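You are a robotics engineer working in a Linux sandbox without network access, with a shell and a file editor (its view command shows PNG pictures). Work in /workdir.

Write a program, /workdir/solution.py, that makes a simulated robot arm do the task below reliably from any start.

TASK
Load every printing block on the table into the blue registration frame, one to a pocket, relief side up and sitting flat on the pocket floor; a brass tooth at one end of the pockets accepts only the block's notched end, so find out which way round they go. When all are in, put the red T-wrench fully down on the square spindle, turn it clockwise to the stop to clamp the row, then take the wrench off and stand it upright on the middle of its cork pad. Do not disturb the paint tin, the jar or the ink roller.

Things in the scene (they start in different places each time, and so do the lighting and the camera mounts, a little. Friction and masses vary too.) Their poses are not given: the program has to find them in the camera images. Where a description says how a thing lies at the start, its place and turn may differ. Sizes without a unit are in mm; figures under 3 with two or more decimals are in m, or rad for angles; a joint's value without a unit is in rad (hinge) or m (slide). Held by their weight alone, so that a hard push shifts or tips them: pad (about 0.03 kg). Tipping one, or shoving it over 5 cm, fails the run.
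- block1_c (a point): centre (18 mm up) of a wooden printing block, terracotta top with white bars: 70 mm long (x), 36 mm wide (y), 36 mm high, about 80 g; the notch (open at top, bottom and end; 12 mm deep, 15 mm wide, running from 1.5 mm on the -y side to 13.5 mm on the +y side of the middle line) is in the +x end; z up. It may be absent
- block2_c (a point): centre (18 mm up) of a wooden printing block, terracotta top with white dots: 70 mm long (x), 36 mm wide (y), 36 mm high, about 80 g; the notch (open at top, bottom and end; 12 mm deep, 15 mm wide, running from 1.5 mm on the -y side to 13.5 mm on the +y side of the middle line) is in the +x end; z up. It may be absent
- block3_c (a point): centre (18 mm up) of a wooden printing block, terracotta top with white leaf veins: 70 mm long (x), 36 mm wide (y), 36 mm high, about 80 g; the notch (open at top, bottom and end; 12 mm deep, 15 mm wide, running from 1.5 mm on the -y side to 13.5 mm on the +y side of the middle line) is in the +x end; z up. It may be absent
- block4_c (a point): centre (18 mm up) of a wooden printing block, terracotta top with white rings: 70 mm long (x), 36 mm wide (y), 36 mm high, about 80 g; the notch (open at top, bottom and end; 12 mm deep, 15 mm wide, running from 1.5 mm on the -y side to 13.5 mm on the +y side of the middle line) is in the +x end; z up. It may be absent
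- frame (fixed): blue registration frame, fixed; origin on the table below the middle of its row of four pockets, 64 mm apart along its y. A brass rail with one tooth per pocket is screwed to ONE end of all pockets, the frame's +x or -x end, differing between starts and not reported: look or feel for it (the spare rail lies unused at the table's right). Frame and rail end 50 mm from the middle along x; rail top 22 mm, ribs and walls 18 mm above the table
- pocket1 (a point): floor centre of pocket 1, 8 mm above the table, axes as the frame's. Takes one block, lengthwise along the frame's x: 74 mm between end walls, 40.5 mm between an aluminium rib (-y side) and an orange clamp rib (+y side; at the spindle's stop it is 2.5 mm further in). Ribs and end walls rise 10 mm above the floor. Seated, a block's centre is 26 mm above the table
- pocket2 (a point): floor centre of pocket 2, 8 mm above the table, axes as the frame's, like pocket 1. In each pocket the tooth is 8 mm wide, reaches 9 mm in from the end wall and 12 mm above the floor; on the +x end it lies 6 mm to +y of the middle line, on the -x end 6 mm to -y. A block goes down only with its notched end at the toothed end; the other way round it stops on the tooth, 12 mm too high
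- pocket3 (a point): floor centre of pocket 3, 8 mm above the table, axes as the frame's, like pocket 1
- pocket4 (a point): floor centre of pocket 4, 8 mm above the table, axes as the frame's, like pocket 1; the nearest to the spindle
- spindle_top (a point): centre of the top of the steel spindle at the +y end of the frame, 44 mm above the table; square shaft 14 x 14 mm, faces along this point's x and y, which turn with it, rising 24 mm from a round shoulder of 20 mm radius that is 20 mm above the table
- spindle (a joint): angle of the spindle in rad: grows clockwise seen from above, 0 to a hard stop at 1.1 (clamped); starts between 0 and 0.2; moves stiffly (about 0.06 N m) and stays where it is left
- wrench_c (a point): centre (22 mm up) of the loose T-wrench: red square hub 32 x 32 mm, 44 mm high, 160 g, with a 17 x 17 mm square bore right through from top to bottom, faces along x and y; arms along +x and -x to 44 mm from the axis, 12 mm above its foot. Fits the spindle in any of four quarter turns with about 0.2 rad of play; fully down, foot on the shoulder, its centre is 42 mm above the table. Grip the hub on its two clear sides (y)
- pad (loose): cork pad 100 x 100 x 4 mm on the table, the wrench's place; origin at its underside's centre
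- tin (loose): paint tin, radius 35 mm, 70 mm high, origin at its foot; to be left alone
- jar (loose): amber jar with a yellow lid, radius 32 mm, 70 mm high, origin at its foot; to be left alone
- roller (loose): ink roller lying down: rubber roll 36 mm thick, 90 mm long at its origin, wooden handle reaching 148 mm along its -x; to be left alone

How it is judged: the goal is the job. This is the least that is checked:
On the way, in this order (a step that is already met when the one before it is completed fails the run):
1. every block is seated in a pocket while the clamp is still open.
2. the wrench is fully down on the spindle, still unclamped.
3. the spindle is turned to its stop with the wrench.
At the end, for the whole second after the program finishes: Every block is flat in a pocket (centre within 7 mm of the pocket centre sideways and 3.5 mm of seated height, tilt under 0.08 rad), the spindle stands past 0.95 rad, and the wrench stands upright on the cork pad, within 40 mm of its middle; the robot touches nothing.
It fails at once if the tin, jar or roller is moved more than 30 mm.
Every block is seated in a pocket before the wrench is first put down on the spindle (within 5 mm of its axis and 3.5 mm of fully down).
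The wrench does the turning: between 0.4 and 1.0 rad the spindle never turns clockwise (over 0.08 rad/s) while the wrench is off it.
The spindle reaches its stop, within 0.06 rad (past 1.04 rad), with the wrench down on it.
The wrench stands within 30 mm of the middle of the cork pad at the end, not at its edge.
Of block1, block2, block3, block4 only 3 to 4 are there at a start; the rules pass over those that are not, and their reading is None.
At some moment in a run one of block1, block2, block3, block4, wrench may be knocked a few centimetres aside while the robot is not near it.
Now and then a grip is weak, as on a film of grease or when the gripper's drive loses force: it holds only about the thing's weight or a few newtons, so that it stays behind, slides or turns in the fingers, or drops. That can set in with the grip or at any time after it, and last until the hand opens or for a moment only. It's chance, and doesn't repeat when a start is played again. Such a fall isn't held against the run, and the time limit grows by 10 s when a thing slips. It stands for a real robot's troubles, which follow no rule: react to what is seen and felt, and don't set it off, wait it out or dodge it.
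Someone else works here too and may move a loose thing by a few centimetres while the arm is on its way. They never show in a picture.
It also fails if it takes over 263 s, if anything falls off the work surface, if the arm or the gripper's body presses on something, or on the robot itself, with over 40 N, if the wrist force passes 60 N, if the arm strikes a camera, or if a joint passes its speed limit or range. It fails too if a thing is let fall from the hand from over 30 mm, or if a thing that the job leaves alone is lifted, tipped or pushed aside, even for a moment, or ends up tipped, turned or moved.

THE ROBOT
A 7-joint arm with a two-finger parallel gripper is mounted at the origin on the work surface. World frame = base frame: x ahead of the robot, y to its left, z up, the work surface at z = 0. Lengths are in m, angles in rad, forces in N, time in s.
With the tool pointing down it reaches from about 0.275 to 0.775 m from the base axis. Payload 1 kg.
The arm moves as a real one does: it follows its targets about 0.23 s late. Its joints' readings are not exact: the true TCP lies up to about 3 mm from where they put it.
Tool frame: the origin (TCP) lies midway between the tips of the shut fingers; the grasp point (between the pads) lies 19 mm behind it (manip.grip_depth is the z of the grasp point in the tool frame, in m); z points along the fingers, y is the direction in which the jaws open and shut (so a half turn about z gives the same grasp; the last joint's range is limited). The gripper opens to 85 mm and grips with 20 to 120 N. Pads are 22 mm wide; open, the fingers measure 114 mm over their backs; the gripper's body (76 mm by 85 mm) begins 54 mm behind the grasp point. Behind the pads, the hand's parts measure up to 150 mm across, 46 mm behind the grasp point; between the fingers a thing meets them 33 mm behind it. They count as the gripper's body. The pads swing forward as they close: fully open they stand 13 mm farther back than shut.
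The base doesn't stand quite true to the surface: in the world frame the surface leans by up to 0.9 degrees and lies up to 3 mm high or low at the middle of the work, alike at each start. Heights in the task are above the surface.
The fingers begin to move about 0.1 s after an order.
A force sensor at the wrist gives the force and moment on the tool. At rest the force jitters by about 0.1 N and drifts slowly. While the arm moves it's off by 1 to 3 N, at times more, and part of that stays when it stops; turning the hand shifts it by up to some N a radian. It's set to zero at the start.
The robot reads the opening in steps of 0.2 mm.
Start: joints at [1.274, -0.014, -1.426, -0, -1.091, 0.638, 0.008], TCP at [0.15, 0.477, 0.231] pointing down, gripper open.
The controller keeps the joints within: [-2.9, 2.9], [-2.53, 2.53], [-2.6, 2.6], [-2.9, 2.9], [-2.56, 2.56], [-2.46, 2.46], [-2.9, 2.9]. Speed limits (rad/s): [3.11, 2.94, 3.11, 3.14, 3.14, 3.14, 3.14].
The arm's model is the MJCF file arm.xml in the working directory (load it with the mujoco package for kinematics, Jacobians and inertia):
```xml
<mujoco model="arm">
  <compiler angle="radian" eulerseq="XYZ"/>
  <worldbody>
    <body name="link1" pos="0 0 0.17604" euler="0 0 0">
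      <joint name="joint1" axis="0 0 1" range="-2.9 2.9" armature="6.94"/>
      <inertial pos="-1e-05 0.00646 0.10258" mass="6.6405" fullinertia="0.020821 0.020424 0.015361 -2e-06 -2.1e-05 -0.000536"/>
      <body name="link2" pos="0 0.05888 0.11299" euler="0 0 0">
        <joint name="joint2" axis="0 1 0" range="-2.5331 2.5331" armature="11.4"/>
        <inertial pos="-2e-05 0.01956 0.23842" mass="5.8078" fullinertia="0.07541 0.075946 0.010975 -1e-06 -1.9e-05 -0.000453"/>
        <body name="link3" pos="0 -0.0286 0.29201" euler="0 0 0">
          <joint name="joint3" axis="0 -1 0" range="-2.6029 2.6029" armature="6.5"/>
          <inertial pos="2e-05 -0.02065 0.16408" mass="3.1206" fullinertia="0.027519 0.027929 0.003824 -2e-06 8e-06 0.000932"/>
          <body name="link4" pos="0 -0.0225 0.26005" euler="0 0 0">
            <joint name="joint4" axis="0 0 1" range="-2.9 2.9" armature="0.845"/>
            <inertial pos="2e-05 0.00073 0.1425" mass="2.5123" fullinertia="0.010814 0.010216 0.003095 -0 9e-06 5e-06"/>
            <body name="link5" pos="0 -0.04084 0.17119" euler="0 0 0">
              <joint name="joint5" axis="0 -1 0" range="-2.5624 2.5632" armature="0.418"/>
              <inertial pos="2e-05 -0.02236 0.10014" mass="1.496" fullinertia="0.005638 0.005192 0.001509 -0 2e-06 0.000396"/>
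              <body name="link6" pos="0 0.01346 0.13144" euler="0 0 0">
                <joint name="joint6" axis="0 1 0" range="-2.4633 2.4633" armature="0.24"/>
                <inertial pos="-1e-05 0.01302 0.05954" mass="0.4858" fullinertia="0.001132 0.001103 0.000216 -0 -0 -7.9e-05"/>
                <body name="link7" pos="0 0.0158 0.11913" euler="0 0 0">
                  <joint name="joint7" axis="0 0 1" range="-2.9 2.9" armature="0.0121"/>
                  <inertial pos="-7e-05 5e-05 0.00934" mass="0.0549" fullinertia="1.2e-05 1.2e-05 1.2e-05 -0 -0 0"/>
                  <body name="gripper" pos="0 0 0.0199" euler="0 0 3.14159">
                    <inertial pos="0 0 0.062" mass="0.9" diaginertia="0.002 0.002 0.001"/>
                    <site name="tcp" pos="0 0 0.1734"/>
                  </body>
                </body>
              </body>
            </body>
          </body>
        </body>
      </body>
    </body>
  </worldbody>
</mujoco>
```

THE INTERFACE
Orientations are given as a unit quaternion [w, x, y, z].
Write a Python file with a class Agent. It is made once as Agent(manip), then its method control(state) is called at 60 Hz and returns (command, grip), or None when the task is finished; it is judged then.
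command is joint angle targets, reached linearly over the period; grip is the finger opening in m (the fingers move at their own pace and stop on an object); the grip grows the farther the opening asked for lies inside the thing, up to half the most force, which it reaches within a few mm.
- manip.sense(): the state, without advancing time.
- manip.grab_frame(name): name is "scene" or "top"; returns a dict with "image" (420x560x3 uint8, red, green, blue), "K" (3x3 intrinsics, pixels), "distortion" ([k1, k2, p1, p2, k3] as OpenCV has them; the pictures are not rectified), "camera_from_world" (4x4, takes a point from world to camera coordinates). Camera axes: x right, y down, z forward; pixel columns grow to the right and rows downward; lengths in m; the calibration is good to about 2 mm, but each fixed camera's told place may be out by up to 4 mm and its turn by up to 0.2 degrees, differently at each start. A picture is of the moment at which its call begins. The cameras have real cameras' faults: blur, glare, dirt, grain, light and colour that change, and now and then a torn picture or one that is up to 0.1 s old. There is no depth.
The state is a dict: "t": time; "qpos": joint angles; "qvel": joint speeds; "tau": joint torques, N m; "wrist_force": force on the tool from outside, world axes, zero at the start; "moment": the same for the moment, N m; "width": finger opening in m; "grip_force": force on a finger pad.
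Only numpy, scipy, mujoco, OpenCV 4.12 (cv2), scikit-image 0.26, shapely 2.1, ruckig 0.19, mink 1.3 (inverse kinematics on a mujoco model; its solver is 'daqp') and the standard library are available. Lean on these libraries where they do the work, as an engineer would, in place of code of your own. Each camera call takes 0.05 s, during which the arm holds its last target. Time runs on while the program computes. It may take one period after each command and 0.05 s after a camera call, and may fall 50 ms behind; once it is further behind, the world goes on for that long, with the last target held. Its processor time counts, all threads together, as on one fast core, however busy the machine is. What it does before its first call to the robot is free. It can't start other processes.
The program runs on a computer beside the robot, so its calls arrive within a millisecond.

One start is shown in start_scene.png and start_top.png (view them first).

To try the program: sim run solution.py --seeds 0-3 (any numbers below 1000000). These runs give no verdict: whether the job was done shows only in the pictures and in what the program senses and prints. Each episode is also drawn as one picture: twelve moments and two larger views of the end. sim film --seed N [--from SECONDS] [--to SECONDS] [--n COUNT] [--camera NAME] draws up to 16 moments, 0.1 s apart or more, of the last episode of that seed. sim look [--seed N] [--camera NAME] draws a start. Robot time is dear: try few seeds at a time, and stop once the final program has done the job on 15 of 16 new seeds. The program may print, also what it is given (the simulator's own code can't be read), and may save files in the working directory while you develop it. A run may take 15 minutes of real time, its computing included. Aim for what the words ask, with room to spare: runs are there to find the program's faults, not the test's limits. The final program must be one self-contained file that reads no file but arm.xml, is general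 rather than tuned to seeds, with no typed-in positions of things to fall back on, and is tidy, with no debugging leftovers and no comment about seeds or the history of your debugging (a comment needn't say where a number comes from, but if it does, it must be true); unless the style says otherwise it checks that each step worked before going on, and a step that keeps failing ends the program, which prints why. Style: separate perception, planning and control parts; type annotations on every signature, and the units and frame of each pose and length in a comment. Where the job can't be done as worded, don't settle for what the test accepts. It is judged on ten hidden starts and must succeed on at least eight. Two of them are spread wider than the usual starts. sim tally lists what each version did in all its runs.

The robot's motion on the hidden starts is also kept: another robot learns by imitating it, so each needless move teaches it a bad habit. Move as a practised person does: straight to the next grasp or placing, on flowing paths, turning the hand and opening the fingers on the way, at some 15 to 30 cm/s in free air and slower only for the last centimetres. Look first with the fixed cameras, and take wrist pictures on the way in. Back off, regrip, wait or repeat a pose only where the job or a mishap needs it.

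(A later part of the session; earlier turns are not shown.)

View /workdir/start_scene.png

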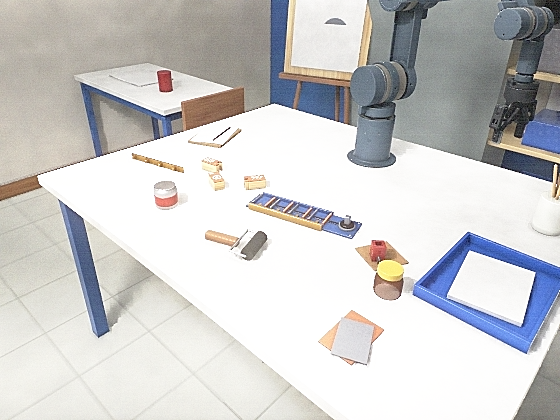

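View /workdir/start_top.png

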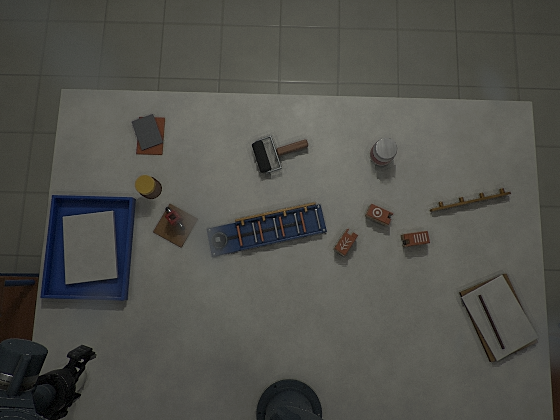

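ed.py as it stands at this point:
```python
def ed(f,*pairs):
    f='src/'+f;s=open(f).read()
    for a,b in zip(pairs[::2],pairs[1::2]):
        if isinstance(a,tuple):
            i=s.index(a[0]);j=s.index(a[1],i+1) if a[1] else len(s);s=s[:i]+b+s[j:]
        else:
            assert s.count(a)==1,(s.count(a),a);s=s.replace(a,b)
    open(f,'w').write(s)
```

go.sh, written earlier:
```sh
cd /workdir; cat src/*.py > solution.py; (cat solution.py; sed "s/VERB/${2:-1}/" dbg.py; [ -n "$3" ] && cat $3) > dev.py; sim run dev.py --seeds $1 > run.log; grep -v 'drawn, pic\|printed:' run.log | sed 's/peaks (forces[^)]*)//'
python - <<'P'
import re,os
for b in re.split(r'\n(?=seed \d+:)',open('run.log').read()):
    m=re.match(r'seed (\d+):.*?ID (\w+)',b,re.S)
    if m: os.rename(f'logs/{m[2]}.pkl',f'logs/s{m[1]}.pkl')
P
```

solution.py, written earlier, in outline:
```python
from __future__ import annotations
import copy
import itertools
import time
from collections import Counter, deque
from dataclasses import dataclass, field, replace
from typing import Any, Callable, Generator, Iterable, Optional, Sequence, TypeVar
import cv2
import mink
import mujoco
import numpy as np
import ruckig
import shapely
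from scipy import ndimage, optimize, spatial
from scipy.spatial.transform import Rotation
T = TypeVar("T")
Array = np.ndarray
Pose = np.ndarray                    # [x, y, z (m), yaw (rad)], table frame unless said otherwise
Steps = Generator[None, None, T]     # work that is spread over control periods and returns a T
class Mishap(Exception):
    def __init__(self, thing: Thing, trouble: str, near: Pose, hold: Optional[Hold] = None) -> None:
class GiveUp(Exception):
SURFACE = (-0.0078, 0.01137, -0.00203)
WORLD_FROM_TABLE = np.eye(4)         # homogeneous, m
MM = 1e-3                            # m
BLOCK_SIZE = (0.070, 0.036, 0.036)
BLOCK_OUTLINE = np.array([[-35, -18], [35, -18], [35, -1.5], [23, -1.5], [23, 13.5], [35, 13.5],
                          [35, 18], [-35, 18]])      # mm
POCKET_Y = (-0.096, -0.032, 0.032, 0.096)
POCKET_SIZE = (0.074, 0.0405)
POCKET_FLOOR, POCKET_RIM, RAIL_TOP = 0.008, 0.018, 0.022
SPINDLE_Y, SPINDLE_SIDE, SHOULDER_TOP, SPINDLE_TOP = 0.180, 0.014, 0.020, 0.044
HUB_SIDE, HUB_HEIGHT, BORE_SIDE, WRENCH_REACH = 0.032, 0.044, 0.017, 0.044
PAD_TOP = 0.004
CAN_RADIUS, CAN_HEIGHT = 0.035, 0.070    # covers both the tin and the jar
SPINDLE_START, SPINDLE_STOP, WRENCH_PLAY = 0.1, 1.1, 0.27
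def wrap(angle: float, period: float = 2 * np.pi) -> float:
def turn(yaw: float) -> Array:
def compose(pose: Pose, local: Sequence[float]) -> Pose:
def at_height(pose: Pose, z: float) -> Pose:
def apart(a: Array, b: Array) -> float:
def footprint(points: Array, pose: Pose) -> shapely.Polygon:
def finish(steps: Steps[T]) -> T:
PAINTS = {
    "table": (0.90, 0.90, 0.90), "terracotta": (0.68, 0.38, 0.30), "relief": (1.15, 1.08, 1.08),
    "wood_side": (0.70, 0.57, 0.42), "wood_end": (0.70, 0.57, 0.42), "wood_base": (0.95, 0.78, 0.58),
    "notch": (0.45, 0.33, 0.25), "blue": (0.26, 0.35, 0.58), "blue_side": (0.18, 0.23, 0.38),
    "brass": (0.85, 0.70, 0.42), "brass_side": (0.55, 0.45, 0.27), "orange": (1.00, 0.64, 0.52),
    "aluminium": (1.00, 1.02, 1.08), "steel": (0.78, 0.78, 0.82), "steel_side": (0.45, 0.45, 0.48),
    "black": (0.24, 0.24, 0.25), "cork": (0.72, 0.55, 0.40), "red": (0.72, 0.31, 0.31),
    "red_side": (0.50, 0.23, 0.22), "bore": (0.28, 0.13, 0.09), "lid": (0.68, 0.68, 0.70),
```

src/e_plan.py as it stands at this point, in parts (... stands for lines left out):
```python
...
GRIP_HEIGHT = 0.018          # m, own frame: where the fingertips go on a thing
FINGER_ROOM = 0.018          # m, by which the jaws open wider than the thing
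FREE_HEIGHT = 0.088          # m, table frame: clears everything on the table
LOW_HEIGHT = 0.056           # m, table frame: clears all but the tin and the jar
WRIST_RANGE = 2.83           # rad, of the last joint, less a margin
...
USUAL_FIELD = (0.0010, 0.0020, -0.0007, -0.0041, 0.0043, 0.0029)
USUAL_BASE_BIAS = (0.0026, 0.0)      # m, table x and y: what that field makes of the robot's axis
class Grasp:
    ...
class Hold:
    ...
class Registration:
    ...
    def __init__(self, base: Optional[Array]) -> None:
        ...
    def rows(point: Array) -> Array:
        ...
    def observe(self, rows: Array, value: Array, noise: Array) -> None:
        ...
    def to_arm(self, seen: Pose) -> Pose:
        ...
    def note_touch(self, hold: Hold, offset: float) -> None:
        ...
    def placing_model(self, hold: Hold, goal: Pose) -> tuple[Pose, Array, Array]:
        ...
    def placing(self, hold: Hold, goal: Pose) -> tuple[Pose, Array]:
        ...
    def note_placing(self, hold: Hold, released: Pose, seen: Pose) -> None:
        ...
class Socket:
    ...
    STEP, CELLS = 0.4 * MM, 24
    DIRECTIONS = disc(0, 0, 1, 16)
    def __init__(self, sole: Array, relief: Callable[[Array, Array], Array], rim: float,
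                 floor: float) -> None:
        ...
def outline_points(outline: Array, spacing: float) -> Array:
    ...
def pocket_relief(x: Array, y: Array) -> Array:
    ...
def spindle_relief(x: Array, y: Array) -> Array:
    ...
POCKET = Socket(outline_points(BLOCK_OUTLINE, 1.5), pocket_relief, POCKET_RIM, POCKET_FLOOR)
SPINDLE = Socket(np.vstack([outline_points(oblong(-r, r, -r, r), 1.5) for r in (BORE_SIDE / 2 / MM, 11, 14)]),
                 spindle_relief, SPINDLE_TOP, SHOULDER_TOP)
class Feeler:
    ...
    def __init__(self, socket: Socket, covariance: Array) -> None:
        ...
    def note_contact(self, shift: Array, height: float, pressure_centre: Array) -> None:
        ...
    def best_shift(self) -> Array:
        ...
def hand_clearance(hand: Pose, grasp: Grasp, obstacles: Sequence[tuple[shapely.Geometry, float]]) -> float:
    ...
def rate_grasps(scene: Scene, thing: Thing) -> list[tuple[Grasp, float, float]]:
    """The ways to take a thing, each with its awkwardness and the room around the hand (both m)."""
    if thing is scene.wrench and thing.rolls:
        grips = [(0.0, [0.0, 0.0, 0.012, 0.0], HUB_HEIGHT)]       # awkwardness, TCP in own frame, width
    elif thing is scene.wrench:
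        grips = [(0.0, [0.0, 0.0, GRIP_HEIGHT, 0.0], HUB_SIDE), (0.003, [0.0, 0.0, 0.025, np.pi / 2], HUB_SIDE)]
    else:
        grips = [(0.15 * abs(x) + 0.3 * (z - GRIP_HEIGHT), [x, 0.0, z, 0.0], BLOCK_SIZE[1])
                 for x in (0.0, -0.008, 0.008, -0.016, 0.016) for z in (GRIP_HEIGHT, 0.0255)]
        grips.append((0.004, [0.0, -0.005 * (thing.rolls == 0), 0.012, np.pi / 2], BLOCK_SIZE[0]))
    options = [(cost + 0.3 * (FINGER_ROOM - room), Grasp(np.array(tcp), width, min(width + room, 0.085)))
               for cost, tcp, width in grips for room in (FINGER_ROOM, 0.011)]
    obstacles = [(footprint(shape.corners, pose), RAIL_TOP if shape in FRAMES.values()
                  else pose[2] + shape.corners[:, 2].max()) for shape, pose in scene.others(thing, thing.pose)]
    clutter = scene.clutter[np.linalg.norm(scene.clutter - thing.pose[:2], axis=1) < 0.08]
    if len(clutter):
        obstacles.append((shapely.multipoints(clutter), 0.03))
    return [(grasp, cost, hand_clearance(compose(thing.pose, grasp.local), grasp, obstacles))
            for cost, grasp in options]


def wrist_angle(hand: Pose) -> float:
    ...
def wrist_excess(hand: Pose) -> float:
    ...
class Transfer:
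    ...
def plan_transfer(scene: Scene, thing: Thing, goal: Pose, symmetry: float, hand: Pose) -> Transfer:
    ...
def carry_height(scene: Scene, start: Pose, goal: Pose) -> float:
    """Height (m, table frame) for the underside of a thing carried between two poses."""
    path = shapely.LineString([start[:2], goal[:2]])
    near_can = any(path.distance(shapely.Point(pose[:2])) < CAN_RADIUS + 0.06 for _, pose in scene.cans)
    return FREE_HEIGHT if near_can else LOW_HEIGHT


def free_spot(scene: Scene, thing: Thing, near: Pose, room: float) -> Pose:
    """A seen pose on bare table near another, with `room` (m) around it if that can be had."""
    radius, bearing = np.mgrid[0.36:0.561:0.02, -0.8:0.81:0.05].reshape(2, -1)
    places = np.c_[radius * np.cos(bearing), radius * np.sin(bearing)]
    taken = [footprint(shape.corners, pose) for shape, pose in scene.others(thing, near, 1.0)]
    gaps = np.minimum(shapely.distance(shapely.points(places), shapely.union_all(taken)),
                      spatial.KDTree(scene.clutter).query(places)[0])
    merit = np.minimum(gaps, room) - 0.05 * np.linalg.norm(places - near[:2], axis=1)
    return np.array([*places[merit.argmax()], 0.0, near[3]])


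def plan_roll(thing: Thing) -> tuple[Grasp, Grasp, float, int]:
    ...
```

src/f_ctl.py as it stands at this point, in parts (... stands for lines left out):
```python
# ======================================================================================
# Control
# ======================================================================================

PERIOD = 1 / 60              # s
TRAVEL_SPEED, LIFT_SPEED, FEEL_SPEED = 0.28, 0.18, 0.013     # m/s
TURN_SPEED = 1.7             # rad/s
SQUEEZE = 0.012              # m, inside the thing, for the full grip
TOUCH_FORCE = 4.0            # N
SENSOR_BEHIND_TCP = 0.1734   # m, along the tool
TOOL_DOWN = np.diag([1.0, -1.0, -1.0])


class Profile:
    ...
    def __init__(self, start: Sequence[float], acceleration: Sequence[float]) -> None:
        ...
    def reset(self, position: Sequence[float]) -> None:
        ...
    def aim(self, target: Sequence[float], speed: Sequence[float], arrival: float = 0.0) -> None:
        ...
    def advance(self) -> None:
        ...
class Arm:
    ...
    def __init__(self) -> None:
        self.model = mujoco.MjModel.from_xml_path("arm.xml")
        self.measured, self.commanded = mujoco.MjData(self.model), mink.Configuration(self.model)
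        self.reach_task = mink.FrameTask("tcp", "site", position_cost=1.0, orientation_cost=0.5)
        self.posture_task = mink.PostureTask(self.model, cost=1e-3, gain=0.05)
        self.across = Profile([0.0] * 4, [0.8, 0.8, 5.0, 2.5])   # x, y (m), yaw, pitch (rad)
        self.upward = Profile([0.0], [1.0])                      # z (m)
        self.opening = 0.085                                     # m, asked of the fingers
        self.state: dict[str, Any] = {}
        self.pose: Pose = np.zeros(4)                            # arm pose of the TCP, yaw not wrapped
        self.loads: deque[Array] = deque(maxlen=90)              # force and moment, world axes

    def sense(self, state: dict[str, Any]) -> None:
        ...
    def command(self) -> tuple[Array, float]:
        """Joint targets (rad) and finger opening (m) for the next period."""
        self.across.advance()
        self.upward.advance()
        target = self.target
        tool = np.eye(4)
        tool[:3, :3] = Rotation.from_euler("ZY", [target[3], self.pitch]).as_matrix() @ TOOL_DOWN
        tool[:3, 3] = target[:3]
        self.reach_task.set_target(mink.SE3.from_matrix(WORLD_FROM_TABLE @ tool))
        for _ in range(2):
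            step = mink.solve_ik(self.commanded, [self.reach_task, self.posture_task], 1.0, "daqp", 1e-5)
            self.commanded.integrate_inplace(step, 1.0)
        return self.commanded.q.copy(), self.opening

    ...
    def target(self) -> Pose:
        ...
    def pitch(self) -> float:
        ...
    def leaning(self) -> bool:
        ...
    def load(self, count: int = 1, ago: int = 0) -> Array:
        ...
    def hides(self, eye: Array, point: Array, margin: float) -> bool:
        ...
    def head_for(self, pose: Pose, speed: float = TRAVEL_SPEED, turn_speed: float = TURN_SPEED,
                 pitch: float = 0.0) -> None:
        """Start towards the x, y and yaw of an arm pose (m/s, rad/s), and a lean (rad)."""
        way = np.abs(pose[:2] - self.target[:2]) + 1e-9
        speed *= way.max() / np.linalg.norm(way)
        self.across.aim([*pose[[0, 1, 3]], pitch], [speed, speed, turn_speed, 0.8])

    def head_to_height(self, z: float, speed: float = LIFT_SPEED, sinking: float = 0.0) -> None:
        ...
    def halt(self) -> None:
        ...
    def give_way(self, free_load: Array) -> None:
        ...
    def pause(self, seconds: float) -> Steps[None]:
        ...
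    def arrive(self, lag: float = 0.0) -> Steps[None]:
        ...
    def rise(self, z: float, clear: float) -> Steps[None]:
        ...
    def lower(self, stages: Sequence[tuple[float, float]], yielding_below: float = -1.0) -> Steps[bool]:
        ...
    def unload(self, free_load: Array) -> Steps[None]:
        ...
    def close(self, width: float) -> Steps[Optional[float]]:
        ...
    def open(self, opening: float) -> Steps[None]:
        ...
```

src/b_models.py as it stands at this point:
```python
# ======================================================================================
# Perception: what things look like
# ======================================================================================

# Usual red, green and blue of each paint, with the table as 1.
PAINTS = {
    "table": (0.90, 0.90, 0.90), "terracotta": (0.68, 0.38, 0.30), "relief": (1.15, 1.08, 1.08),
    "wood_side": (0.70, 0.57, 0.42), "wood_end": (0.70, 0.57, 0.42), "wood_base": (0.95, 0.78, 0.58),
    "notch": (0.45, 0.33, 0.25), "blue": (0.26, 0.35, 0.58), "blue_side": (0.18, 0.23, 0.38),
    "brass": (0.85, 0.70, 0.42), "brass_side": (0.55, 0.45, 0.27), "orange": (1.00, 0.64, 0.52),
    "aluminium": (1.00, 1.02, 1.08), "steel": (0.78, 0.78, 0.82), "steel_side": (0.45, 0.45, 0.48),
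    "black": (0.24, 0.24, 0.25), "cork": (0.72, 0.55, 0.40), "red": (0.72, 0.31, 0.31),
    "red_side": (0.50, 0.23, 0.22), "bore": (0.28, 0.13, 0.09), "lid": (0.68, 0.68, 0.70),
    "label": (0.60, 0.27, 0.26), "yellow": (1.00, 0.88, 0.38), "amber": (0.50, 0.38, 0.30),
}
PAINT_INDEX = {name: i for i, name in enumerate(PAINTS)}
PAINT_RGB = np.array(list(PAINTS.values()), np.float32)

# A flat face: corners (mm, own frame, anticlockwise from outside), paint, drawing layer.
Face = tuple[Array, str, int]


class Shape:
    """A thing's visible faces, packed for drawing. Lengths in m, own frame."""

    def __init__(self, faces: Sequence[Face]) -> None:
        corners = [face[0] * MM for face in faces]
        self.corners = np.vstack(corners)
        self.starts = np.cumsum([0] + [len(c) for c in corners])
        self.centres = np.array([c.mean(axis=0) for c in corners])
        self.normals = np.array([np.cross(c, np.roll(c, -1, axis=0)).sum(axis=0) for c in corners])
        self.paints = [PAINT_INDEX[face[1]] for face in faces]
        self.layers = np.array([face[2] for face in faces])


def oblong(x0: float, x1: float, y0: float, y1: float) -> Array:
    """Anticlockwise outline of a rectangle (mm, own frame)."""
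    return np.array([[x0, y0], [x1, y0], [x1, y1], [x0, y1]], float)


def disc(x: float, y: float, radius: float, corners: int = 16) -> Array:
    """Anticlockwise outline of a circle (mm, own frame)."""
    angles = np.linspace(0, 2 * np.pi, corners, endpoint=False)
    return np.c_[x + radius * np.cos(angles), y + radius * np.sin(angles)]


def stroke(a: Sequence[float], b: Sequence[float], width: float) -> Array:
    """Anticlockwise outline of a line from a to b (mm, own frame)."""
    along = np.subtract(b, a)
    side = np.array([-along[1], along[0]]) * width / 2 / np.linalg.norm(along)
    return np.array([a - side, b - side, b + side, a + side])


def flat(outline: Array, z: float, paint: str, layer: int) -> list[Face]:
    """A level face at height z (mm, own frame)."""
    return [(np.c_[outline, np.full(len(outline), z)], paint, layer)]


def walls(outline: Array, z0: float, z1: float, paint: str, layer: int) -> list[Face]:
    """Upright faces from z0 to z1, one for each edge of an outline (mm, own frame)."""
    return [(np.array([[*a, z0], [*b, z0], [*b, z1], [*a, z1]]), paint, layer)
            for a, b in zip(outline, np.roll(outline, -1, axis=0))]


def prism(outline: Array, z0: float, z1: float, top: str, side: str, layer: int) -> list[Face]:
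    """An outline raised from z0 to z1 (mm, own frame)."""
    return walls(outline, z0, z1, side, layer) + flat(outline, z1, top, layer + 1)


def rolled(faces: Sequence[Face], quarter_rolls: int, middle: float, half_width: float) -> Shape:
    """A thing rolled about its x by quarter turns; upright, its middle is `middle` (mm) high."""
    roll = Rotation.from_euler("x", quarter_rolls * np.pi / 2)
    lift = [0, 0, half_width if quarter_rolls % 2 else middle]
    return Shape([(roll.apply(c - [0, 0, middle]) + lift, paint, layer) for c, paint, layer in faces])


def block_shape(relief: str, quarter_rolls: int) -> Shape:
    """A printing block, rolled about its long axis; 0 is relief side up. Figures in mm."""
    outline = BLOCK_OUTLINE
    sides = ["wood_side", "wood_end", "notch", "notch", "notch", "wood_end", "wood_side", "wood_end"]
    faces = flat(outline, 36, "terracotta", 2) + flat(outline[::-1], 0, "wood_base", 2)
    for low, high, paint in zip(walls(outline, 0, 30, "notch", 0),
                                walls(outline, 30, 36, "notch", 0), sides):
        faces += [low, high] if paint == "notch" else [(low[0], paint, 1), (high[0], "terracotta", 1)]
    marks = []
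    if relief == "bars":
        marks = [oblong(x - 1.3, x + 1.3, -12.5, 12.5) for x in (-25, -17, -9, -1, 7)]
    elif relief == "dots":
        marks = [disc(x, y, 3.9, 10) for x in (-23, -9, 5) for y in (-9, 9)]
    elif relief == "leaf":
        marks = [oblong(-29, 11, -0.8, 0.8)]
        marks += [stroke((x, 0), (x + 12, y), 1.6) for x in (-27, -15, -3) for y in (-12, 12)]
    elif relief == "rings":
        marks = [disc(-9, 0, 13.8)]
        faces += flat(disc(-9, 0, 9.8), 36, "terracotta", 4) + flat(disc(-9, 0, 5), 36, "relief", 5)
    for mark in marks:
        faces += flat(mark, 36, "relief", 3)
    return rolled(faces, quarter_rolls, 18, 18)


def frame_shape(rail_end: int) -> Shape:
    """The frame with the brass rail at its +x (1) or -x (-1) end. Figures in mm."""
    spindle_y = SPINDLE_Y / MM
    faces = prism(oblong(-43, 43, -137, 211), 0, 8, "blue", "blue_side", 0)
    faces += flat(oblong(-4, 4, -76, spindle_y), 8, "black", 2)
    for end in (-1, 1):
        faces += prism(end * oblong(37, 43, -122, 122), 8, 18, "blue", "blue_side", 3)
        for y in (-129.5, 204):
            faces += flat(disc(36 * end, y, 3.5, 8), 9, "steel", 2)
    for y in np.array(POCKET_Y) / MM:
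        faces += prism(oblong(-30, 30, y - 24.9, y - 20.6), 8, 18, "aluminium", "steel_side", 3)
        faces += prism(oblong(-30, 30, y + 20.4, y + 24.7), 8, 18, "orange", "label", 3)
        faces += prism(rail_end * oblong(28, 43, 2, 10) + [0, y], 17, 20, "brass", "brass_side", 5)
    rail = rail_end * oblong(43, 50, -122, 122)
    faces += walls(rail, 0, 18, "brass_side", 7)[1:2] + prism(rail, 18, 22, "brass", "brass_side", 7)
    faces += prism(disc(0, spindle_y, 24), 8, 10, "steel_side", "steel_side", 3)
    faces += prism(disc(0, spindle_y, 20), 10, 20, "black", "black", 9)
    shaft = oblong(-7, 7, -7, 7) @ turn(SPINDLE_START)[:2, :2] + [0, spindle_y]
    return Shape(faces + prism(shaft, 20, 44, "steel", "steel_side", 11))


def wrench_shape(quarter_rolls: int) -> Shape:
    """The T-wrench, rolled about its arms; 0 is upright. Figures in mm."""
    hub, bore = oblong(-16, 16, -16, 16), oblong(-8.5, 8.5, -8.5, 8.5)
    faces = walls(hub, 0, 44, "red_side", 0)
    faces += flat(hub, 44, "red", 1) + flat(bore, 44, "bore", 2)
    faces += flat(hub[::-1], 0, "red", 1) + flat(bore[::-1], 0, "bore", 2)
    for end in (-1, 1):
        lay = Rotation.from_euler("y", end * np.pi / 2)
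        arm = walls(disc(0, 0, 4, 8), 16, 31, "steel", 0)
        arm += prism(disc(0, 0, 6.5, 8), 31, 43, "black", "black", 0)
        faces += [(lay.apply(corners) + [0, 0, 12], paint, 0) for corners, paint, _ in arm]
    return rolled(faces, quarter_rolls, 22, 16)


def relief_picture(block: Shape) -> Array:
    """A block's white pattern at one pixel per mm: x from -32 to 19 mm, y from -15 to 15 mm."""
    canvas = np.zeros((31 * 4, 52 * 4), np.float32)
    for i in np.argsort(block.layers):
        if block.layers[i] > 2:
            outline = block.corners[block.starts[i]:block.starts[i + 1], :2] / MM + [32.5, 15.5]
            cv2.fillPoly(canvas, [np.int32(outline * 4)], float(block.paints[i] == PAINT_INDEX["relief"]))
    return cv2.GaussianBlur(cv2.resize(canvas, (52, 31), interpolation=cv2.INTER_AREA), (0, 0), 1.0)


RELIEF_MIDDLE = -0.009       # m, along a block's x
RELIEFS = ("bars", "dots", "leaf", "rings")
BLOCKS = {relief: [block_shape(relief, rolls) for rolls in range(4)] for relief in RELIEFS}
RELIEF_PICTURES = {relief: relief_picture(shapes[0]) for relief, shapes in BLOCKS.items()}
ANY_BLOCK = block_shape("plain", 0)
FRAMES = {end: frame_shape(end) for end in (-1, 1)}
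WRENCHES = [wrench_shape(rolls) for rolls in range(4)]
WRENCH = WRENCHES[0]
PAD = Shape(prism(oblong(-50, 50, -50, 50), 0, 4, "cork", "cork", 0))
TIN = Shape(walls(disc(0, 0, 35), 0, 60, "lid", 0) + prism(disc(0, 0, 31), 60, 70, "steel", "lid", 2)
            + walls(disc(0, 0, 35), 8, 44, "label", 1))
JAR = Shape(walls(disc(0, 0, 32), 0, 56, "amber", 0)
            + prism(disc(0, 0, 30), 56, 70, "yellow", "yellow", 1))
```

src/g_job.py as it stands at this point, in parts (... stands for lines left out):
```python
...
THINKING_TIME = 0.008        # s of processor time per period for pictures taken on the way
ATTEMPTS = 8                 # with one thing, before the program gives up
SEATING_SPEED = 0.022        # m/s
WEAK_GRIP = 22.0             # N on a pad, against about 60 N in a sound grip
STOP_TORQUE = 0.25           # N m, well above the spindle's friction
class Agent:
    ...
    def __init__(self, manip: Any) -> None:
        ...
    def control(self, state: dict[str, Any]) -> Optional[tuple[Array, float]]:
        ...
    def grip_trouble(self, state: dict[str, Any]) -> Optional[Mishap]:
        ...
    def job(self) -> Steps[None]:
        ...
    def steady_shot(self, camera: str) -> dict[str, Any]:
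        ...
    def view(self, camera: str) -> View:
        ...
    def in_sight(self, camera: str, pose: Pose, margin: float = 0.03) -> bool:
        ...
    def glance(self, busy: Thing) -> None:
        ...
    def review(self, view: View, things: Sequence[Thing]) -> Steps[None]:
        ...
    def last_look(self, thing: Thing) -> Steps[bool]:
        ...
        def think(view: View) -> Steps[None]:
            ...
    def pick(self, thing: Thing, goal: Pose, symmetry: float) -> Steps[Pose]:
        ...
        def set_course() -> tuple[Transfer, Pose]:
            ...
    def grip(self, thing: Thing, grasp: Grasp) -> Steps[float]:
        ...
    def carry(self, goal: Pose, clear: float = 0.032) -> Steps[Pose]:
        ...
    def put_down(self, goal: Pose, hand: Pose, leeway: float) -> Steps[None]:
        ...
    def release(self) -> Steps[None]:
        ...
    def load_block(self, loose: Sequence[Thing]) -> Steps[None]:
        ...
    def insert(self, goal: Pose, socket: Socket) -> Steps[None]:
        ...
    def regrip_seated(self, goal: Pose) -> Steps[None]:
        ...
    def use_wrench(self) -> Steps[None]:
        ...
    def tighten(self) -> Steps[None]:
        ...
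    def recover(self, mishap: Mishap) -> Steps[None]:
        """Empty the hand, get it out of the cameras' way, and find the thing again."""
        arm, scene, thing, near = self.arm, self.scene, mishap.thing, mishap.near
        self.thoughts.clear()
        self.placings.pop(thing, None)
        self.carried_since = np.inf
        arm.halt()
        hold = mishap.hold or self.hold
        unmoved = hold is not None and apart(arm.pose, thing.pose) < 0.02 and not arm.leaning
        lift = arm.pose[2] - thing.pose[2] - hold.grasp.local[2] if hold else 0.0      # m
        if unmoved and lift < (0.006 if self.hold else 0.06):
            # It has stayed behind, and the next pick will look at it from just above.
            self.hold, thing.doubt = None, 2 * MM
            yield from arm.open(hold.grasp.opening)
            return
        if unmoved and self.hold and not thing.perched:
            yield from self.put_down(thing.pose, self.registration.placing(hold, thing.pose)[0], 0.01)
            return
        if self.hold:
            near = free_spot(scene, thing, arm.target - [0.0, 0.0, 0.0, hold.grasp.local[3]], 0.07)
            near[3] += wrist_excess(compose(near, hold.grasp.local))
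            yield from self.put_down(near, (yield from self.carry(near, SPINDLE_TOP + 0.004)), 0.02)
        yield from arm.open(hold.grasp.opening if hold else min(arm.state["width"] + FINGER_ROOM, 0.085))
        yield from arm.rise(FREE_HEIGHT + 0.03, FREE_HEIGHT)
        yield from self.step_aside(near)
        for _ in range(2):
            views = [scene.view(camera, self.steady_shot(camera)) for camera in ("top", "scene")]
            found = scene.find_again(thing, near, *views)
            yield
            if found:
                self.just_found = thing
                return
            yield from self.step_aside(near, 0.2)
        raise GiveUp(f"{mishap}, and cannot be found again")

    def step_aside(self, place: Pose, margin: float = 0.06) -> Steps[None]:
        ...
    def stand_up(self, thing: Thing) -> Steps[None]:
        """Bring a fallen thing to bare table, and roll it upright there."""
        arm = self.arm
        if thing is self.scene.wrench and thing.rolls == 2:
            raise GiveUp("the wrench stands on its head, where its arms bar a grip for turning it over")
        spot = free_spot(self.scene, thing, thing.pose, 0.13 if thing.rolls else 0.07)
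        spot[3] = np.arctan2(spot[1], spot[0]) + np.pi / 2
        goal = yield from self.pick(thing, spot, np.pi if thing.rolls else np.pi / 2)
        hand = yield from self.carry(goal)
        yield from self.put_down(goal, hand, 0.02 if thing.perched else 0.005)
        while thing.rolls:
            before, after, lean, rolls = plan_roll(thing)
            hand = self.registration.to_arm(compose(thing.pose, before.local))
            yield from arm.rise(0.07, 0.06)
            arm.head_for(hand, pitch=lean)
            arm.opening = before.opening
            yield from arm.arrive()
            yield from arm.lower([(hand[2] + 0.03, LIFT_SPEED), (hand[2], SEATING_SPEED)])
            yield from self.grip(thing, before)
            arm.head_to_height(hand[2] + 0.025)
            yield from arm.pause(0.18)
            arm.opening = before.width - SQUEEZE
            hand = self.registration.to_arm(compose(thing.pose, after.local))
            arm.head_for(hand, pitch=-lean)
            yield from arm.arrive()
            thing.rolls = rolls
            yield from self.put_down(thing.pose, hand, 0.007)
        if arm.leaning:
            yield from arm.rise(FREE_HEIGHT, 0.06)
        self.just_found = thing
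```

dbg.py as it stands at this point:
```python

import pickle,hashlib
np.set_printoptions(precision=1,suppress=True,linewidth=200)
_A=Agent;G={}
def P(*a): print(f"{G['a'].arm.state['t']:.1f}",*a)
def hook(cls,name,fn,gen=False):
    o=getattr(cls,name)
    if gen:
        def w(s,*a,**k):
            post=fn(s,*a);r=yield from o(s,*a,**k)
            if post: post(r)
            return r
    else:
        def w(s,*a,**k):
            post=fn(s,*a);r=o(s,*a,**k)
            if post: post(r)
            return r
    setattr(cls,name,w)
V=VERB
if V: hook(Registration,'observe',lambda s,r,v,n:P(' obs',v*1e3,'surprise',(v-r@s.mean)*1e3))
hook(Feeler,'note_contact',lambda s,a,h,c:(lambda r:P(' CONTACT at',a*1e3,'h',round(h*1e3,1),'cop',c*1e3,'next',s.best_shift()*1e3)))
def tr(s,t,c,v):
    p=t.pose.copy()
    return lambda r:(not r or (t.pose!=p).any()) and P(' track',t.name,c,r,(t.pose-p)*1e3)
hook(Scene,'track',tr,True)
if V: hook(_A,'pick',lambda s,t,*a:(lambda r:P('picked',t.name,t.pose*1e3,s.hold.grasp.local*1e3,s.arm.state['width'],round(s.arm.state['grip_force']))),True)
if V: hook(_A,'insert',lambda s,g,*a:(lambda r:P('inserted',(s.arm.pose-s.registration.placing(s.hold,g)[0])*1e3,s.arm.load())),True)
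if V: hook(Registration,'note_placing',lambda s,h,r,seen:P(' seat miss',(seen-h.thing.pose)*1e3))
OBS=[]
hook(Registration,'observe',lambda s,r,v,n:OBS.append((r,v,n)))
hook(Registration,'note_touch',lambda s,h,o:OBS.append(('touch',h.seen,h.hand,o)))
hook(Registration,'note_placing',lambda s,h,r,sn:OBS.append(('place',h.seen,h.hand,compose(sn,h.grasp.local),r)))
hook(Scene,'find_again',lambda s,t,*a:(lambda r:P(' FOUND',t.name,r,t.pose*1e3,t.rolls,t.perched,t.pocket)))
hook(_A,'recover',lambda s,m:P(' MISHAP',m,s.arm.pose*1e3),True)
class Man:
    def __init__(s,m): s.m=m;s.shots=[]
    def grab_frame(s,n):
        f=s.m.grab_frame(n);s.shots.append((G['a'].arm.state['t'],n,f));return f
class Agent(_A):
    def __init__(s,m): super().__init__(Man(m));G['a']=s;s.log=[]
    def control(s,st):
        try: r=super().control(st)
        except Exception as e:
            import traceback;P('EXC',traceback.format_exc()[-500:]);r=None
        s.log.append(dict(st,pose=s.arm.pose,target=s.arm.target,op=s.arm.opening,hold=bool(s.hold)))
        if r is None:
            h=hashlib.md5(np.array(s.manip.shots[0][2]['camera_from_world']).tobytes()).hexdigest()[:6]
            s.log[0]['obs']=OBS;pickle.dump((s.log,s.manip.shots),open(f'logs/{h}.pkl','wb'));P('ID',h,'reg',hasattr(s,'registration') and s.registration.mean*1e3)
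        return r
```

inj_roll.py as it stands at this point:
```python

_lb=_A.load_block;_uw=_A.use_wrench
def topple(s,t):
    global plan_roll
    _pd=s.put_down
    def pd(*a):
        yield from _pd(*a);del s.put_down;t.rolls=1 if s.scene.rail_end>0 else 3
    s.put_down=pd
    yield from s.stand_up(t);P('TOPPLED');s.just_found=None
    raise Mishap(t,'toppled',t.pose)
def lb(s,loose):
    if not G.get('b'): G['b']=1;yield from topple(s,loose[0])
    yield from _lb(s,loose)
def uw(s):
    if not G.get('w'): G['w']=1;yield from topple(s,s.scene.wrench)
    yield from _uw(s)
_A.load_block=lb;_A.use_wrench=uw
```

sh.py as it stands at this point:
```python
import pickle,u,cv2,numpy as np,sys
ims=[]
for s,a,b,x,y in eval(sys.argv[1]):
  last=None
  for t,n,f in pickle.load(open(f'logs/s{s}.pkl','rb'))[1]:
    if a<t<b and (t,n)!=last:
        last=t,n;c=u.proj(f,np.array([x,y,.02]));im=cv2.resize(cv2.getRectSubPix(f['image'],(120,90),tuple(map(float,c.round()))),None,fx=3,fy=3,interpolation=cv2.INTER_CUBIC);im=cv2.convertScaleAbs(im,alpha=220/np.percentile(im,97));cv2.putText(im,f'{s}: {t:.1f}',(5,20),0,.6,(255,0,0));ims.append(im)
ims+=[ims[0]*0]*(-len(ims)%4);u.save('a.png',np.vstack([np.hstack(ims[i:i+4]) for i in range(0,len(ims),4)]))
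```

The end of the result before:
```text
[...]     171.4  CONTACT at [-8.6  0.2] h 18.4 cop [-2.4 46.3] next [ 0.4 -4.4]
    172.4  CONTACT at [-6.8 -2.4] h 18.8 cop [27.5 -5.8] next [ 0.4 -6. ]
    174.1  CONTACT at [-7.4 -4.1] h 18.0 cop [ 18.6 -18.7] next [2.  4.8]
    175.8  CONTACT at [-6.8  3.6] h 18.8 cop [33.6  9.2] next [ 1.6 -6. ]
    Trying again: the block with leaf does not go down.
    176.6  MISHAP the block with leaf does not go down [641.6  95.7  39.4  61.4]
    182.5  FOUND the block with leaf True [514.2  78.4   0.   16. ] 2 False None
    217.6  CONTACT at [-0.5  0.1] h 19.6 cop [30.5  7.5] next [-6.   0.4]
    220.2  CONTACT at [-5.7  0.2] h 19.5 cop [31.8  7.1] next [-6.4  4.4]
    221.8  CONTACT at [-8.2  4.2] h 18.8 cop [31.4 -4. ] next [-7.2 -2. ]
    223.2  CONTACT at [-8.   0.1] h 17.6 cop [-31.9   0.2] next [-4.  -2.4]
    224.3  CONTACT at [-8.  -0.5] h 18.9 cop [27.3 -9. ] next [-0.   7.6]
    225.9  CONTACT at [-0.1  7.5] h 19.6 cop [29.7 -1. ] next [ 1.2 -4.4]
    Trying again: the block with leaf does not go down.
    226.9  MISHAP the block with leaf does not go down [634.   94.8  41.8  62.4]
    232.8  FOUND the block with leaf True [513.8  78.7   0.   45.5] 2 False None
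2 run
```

```bash
cd /workdir; sim film --seed 15 --from 10 --to 13 --n 4; sim film --seed 16 --from 11 --to 20 --n 8; python -c "
import cv2,glob,numpy as np
a=[cv2.imread(sorted(glob.glob(f'pics/part_*_{s}.png'))[-1]) for s in(15,16)];print([x.shape for x in a]);w=max(x.shape[1] for x in a)
cv2.imwrite('a.png',np.vstack([np.pad(x,((0,0),(0,w-x.shape[1]),(0,0))) for x in a]))"
```

View /workdir/a.png

```text
picture: /workdir/pics/part_1_15.png
picture: /workdir/pics/part_2_16.png
[(900, 1200, 3), (900, 1200, 3)]
```

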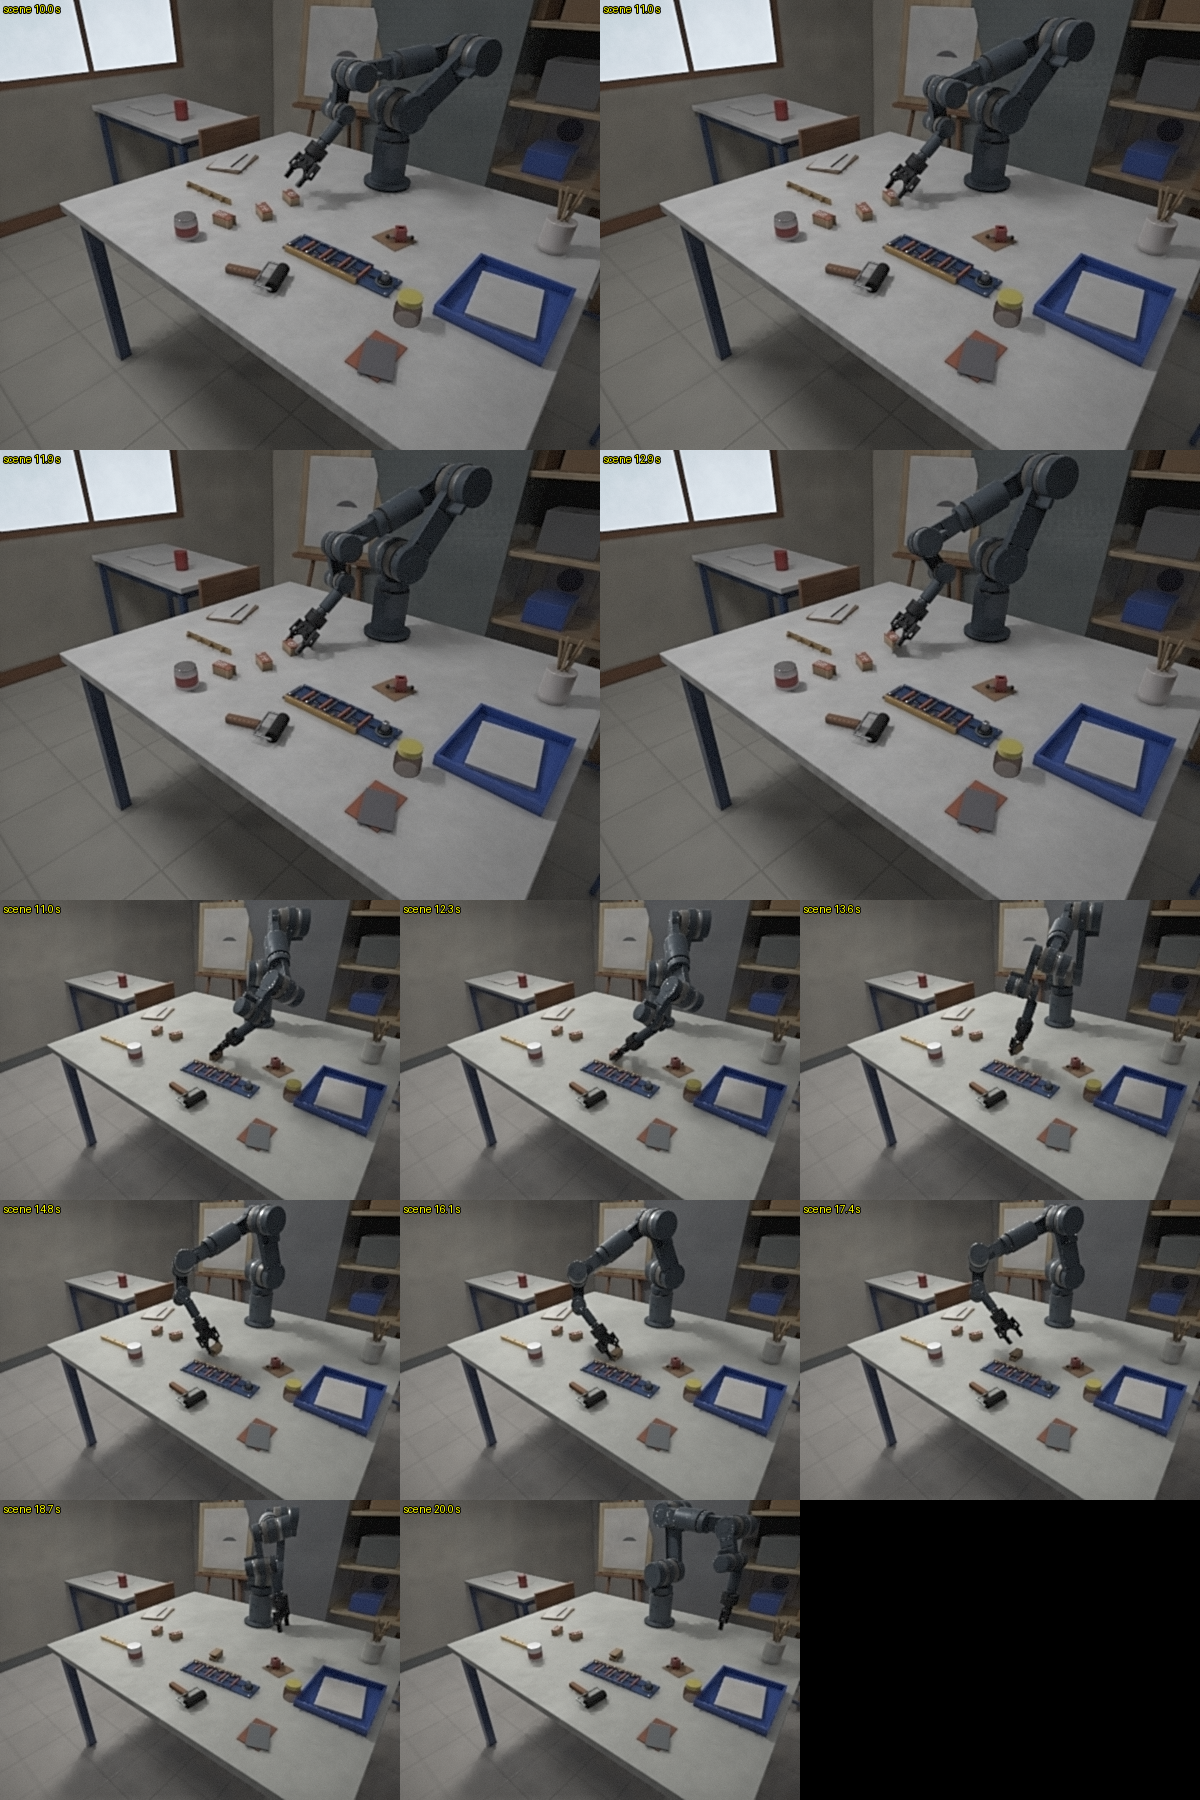

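```bash
cd /workdir; export OMP_NUM_THREADS=1; python - <<'E'
from ed import ed
ed('e_plan.py','near: Pose, room: float) -> Pose:\n    """A seen pose on bare table near another, with `room` (m) around it if that can be had."""\n','''near: Pose) -> Pose:
    """A seen pose on bare table near another, with room for the hand to lean if the thing needs rolling."""
    room, nearest = (0.13, 0.49) if thing.rolls else (0.075, 0.37)      # m
''','0.36:0.561:0.02','nearest:0.58:0.02')
ed('f_ctl.py','turn_speed, 0.8]','turn_speed, 0.45]','''        for _ in range(2):
            step = mink.solve_ik(self.commanded, [self.reach_task, self.posture_task], 1.0, "daqp", 1e-5)
            self.commanded.integrate_inplace(step, 1.0)''','''        for _ in range(2):
            speeds = mink.solve_ik(self.commanded, [self.reach_task, self.posture_task], PERIOD / 2, "daqp",
                                   1e-5, limits=self.limits)
            self.commanded.integrate_inplace(speeds, PERIOD / 2)''','        self.across = Profile','''        self.limits = [mink.ConfigurationLimit(self.model, min_distance_from_limits=0.03),
                       mink.VelocityLimit(self.model, {f"joint{i}": JOINT_SPEED for i in range(1, 8)})]
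        self.across = Profile''','TURN_SPEED = 1.7             # rad/s','TURN_SPEED, JOINT_SPEED = 1.7, 2.5                           # rad/s')
ed('b_models.py',('    return Shape([(roll.apply','def block_shape'),'''    shape = Shape([(roll.apply(c - [0, 0, middle]) + lift, paint, layer) for c, paint, layer in faces])
    lit = {PAINT_INDEX["wood_side"]: PAINT_INDEX["wood_lit"], PAINT_INDEX["red_side"]: PAINT_INDEX["red"]}
    shape.paints = [lit.get(paint, paint) if normal[2] > 1e-9 else paint
                    for paint, normal in zip(shape.paints, shape.normals)]
    return shape


''','"wood_base": (','"wood_lit": (','0, "wood_base", 2','0, "wood_lit", 2')
ed('g_job.py','local[3]], 0.07)','local[3]])',', thing.pose, 0.13 if thing.rolls else 0.07)',', thing.pose)',
'''        yield from arm.rise(FREE_HEIGHT + 0.03, FREE_HEIGHT)
''','''        yield from self.look_again(thing, near)

    def look_again(self, thing: Thing, near: Pose) -> Steps[None]:
        """Get the hand out of the cameras' way, and find how a thing lies near a seen pose."""
        scene = self.scene
        yield from self.arm.rise(FREE_HEIGHT + 0.03, FREE_HEIGHT)
''','f"{mishap}, and cannot be found again"','f"{thing.name} cannot be found again"','Empty the hand, get it out of the cameras\' way, and find the thing again.','Empty the hand, and find out where the thing is.',
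('        if arm.leaning:\n            yield from arm.rise',None),'        yield from self.look_again(thing, thing.pose)\n')
s=open('dbg.py').read()
s=s.replace("        s.log.append","        if st['t']>G.get('end',150): r=None\n        s.log.append");open('dbg.py','w').write(s)
s=open('inj_roll.py').read()
s=s[:s.index('def lb')].replace("    raise Mishap(t,'toppled',t.pose)\n","")+'''def lb(s,loose):
    if not G.get('b'):
        G['b']=1;yield from topple(s,loose[0]);yield from topple(s,s.scene.wrench)
        if STOP: G['end']=0;yield
        return
    yield from _lb(s,loose)
_A.load_block=lb
STOP=1
''';open('inj_roll.py','w').write(s)
E
bash go.sh 15-16 0 inj_roll.py; cat > t9.py <<'E'
from solution import *
import pickle,u
np.set_printoptions(precision=1,suppress=True);rows=[]
_s=Scene.settle
def st(s,t,r,*a): m=_s(s,t,r,*a);print('   ',r,m[0].pose*1e3,round(m[0].score,2));return m
Scene.settle=st
for s in (15,16):
    L,S=pickle.load(open(f'logs/s{s}.pkl','rb'));sc=Scene(S[0][2],S[3][2]);V=View(S[-4][2]),sc.view('scene',S[-1][2])
    rel=[L[i]['pose'] for i in range(1,len(L)) if L[i-1]['hold'] and not L[i]['hold']];r=[[],[]]
    for t,n in((sc.blocks[0],rel[1]),(sc.wrench,rel[-1])):
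        t0=time.time();print(s,t.name,sc.find_again(t,n,*V),t.rolls,'true',3 if sc.rail_end>0 else 1,time.time()-t0)
        for v in V:
            c=tuple(map(float,v.project(n[None,:3])[0].round()))
            for k,im in enumerate((v.rgb,shrink(PAINT_RGB[v.draw([t.placed],(0,0,560,420))]))): r[k].append(cv2.resize(cv2.getRectSubPix(im,(50,36),c),None,fx=6,fy=6,interpolation=cv2.INTER_CUBIC)*200)
    rows+=[np.hstack(x) for x in r]
u.save('a.png',np.vstack(rows))
E
python t9.py
```

View /workdir/a.png

```text
seed 15: ran (44.78 s, 4.13 s of it while the program computed)
  : {'wrist_N': 28.16, 'joint_speed': 0.77}; upsets: ['block4 knocked at 32.9 s']
    21.2  FOUND the block with rings True [ 377.8 -159.1    0.  4314.8] 2 False None
    23.3 TOPPLED
    25.0  track the block with rings top True [ 0.1 -0.1  0.  -3.9]
    41.8  FOUND the wrench True [ 366.5  379.5    0.  5505.6] 1 False None
    43.5 TOPPLED
    43.5 ID 11b644 reg [ 2.2  0.5 -0.6 -4.1  5.2  3.2]
seed 16: stopped at 39.48 s: the force at the wrist passed 60 N (39.48 s, 2.48 s of it while the program computed)
  : {'wrist_N': 68.02, 'joint_speed': 0.8}
    21.0  FOUND the block with leaf True [508.   49.9   0.  100.6] 1 False None
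    23.0 TOPPLED
    25.3  track the block with leaf top True [ 0.2 -0.2  0.   0.4]
2 run
    0 [ 642.6 -194.7    0.  1706.2] 0.25
    3 [ 636.6 -200.5   38.  1647.2] 0.17
    1 [ 650.7 -196.9    0.  4435. ] 0.33
    1 [ 558.2 -333.     0.  4732.3] 0.32
    1 [ 561.5 -421.7    0.  4740.6] 0.28
15 the block with rings False 0 true 3 2.695427894592285
    1 [ 366.5  379.4    0.  5503.3] 0.79
    3 [ 366.5  379.4    0.  2361.7] 0.79
    1 [ 366.4  379.7    0.  5504.3] 0.79
    3 [ 366.4  379.7    0.  2362.7] 0.79
    2 [ 369.1  379.7    0.  2409.7] 0.53
15 the wrench True 1 true 3 2.286231756210327
Traceback (most recent call last):
  File "/workdir/t9.py", line 8, in <module>
    L,S=pickle.load(open(f'logs/s{s}.pkl','rb'));sc=Scene(S[0][2],S[3][2]);V=View(S[-4][2]),sc.view('scene',S[-1][2])
                    ~~~~^^^^^^^^^^^^^^^^^^^^^^^
FileNotFoundError: [Errno 2] No such file or directory: 'logs/s16.pkl'
```

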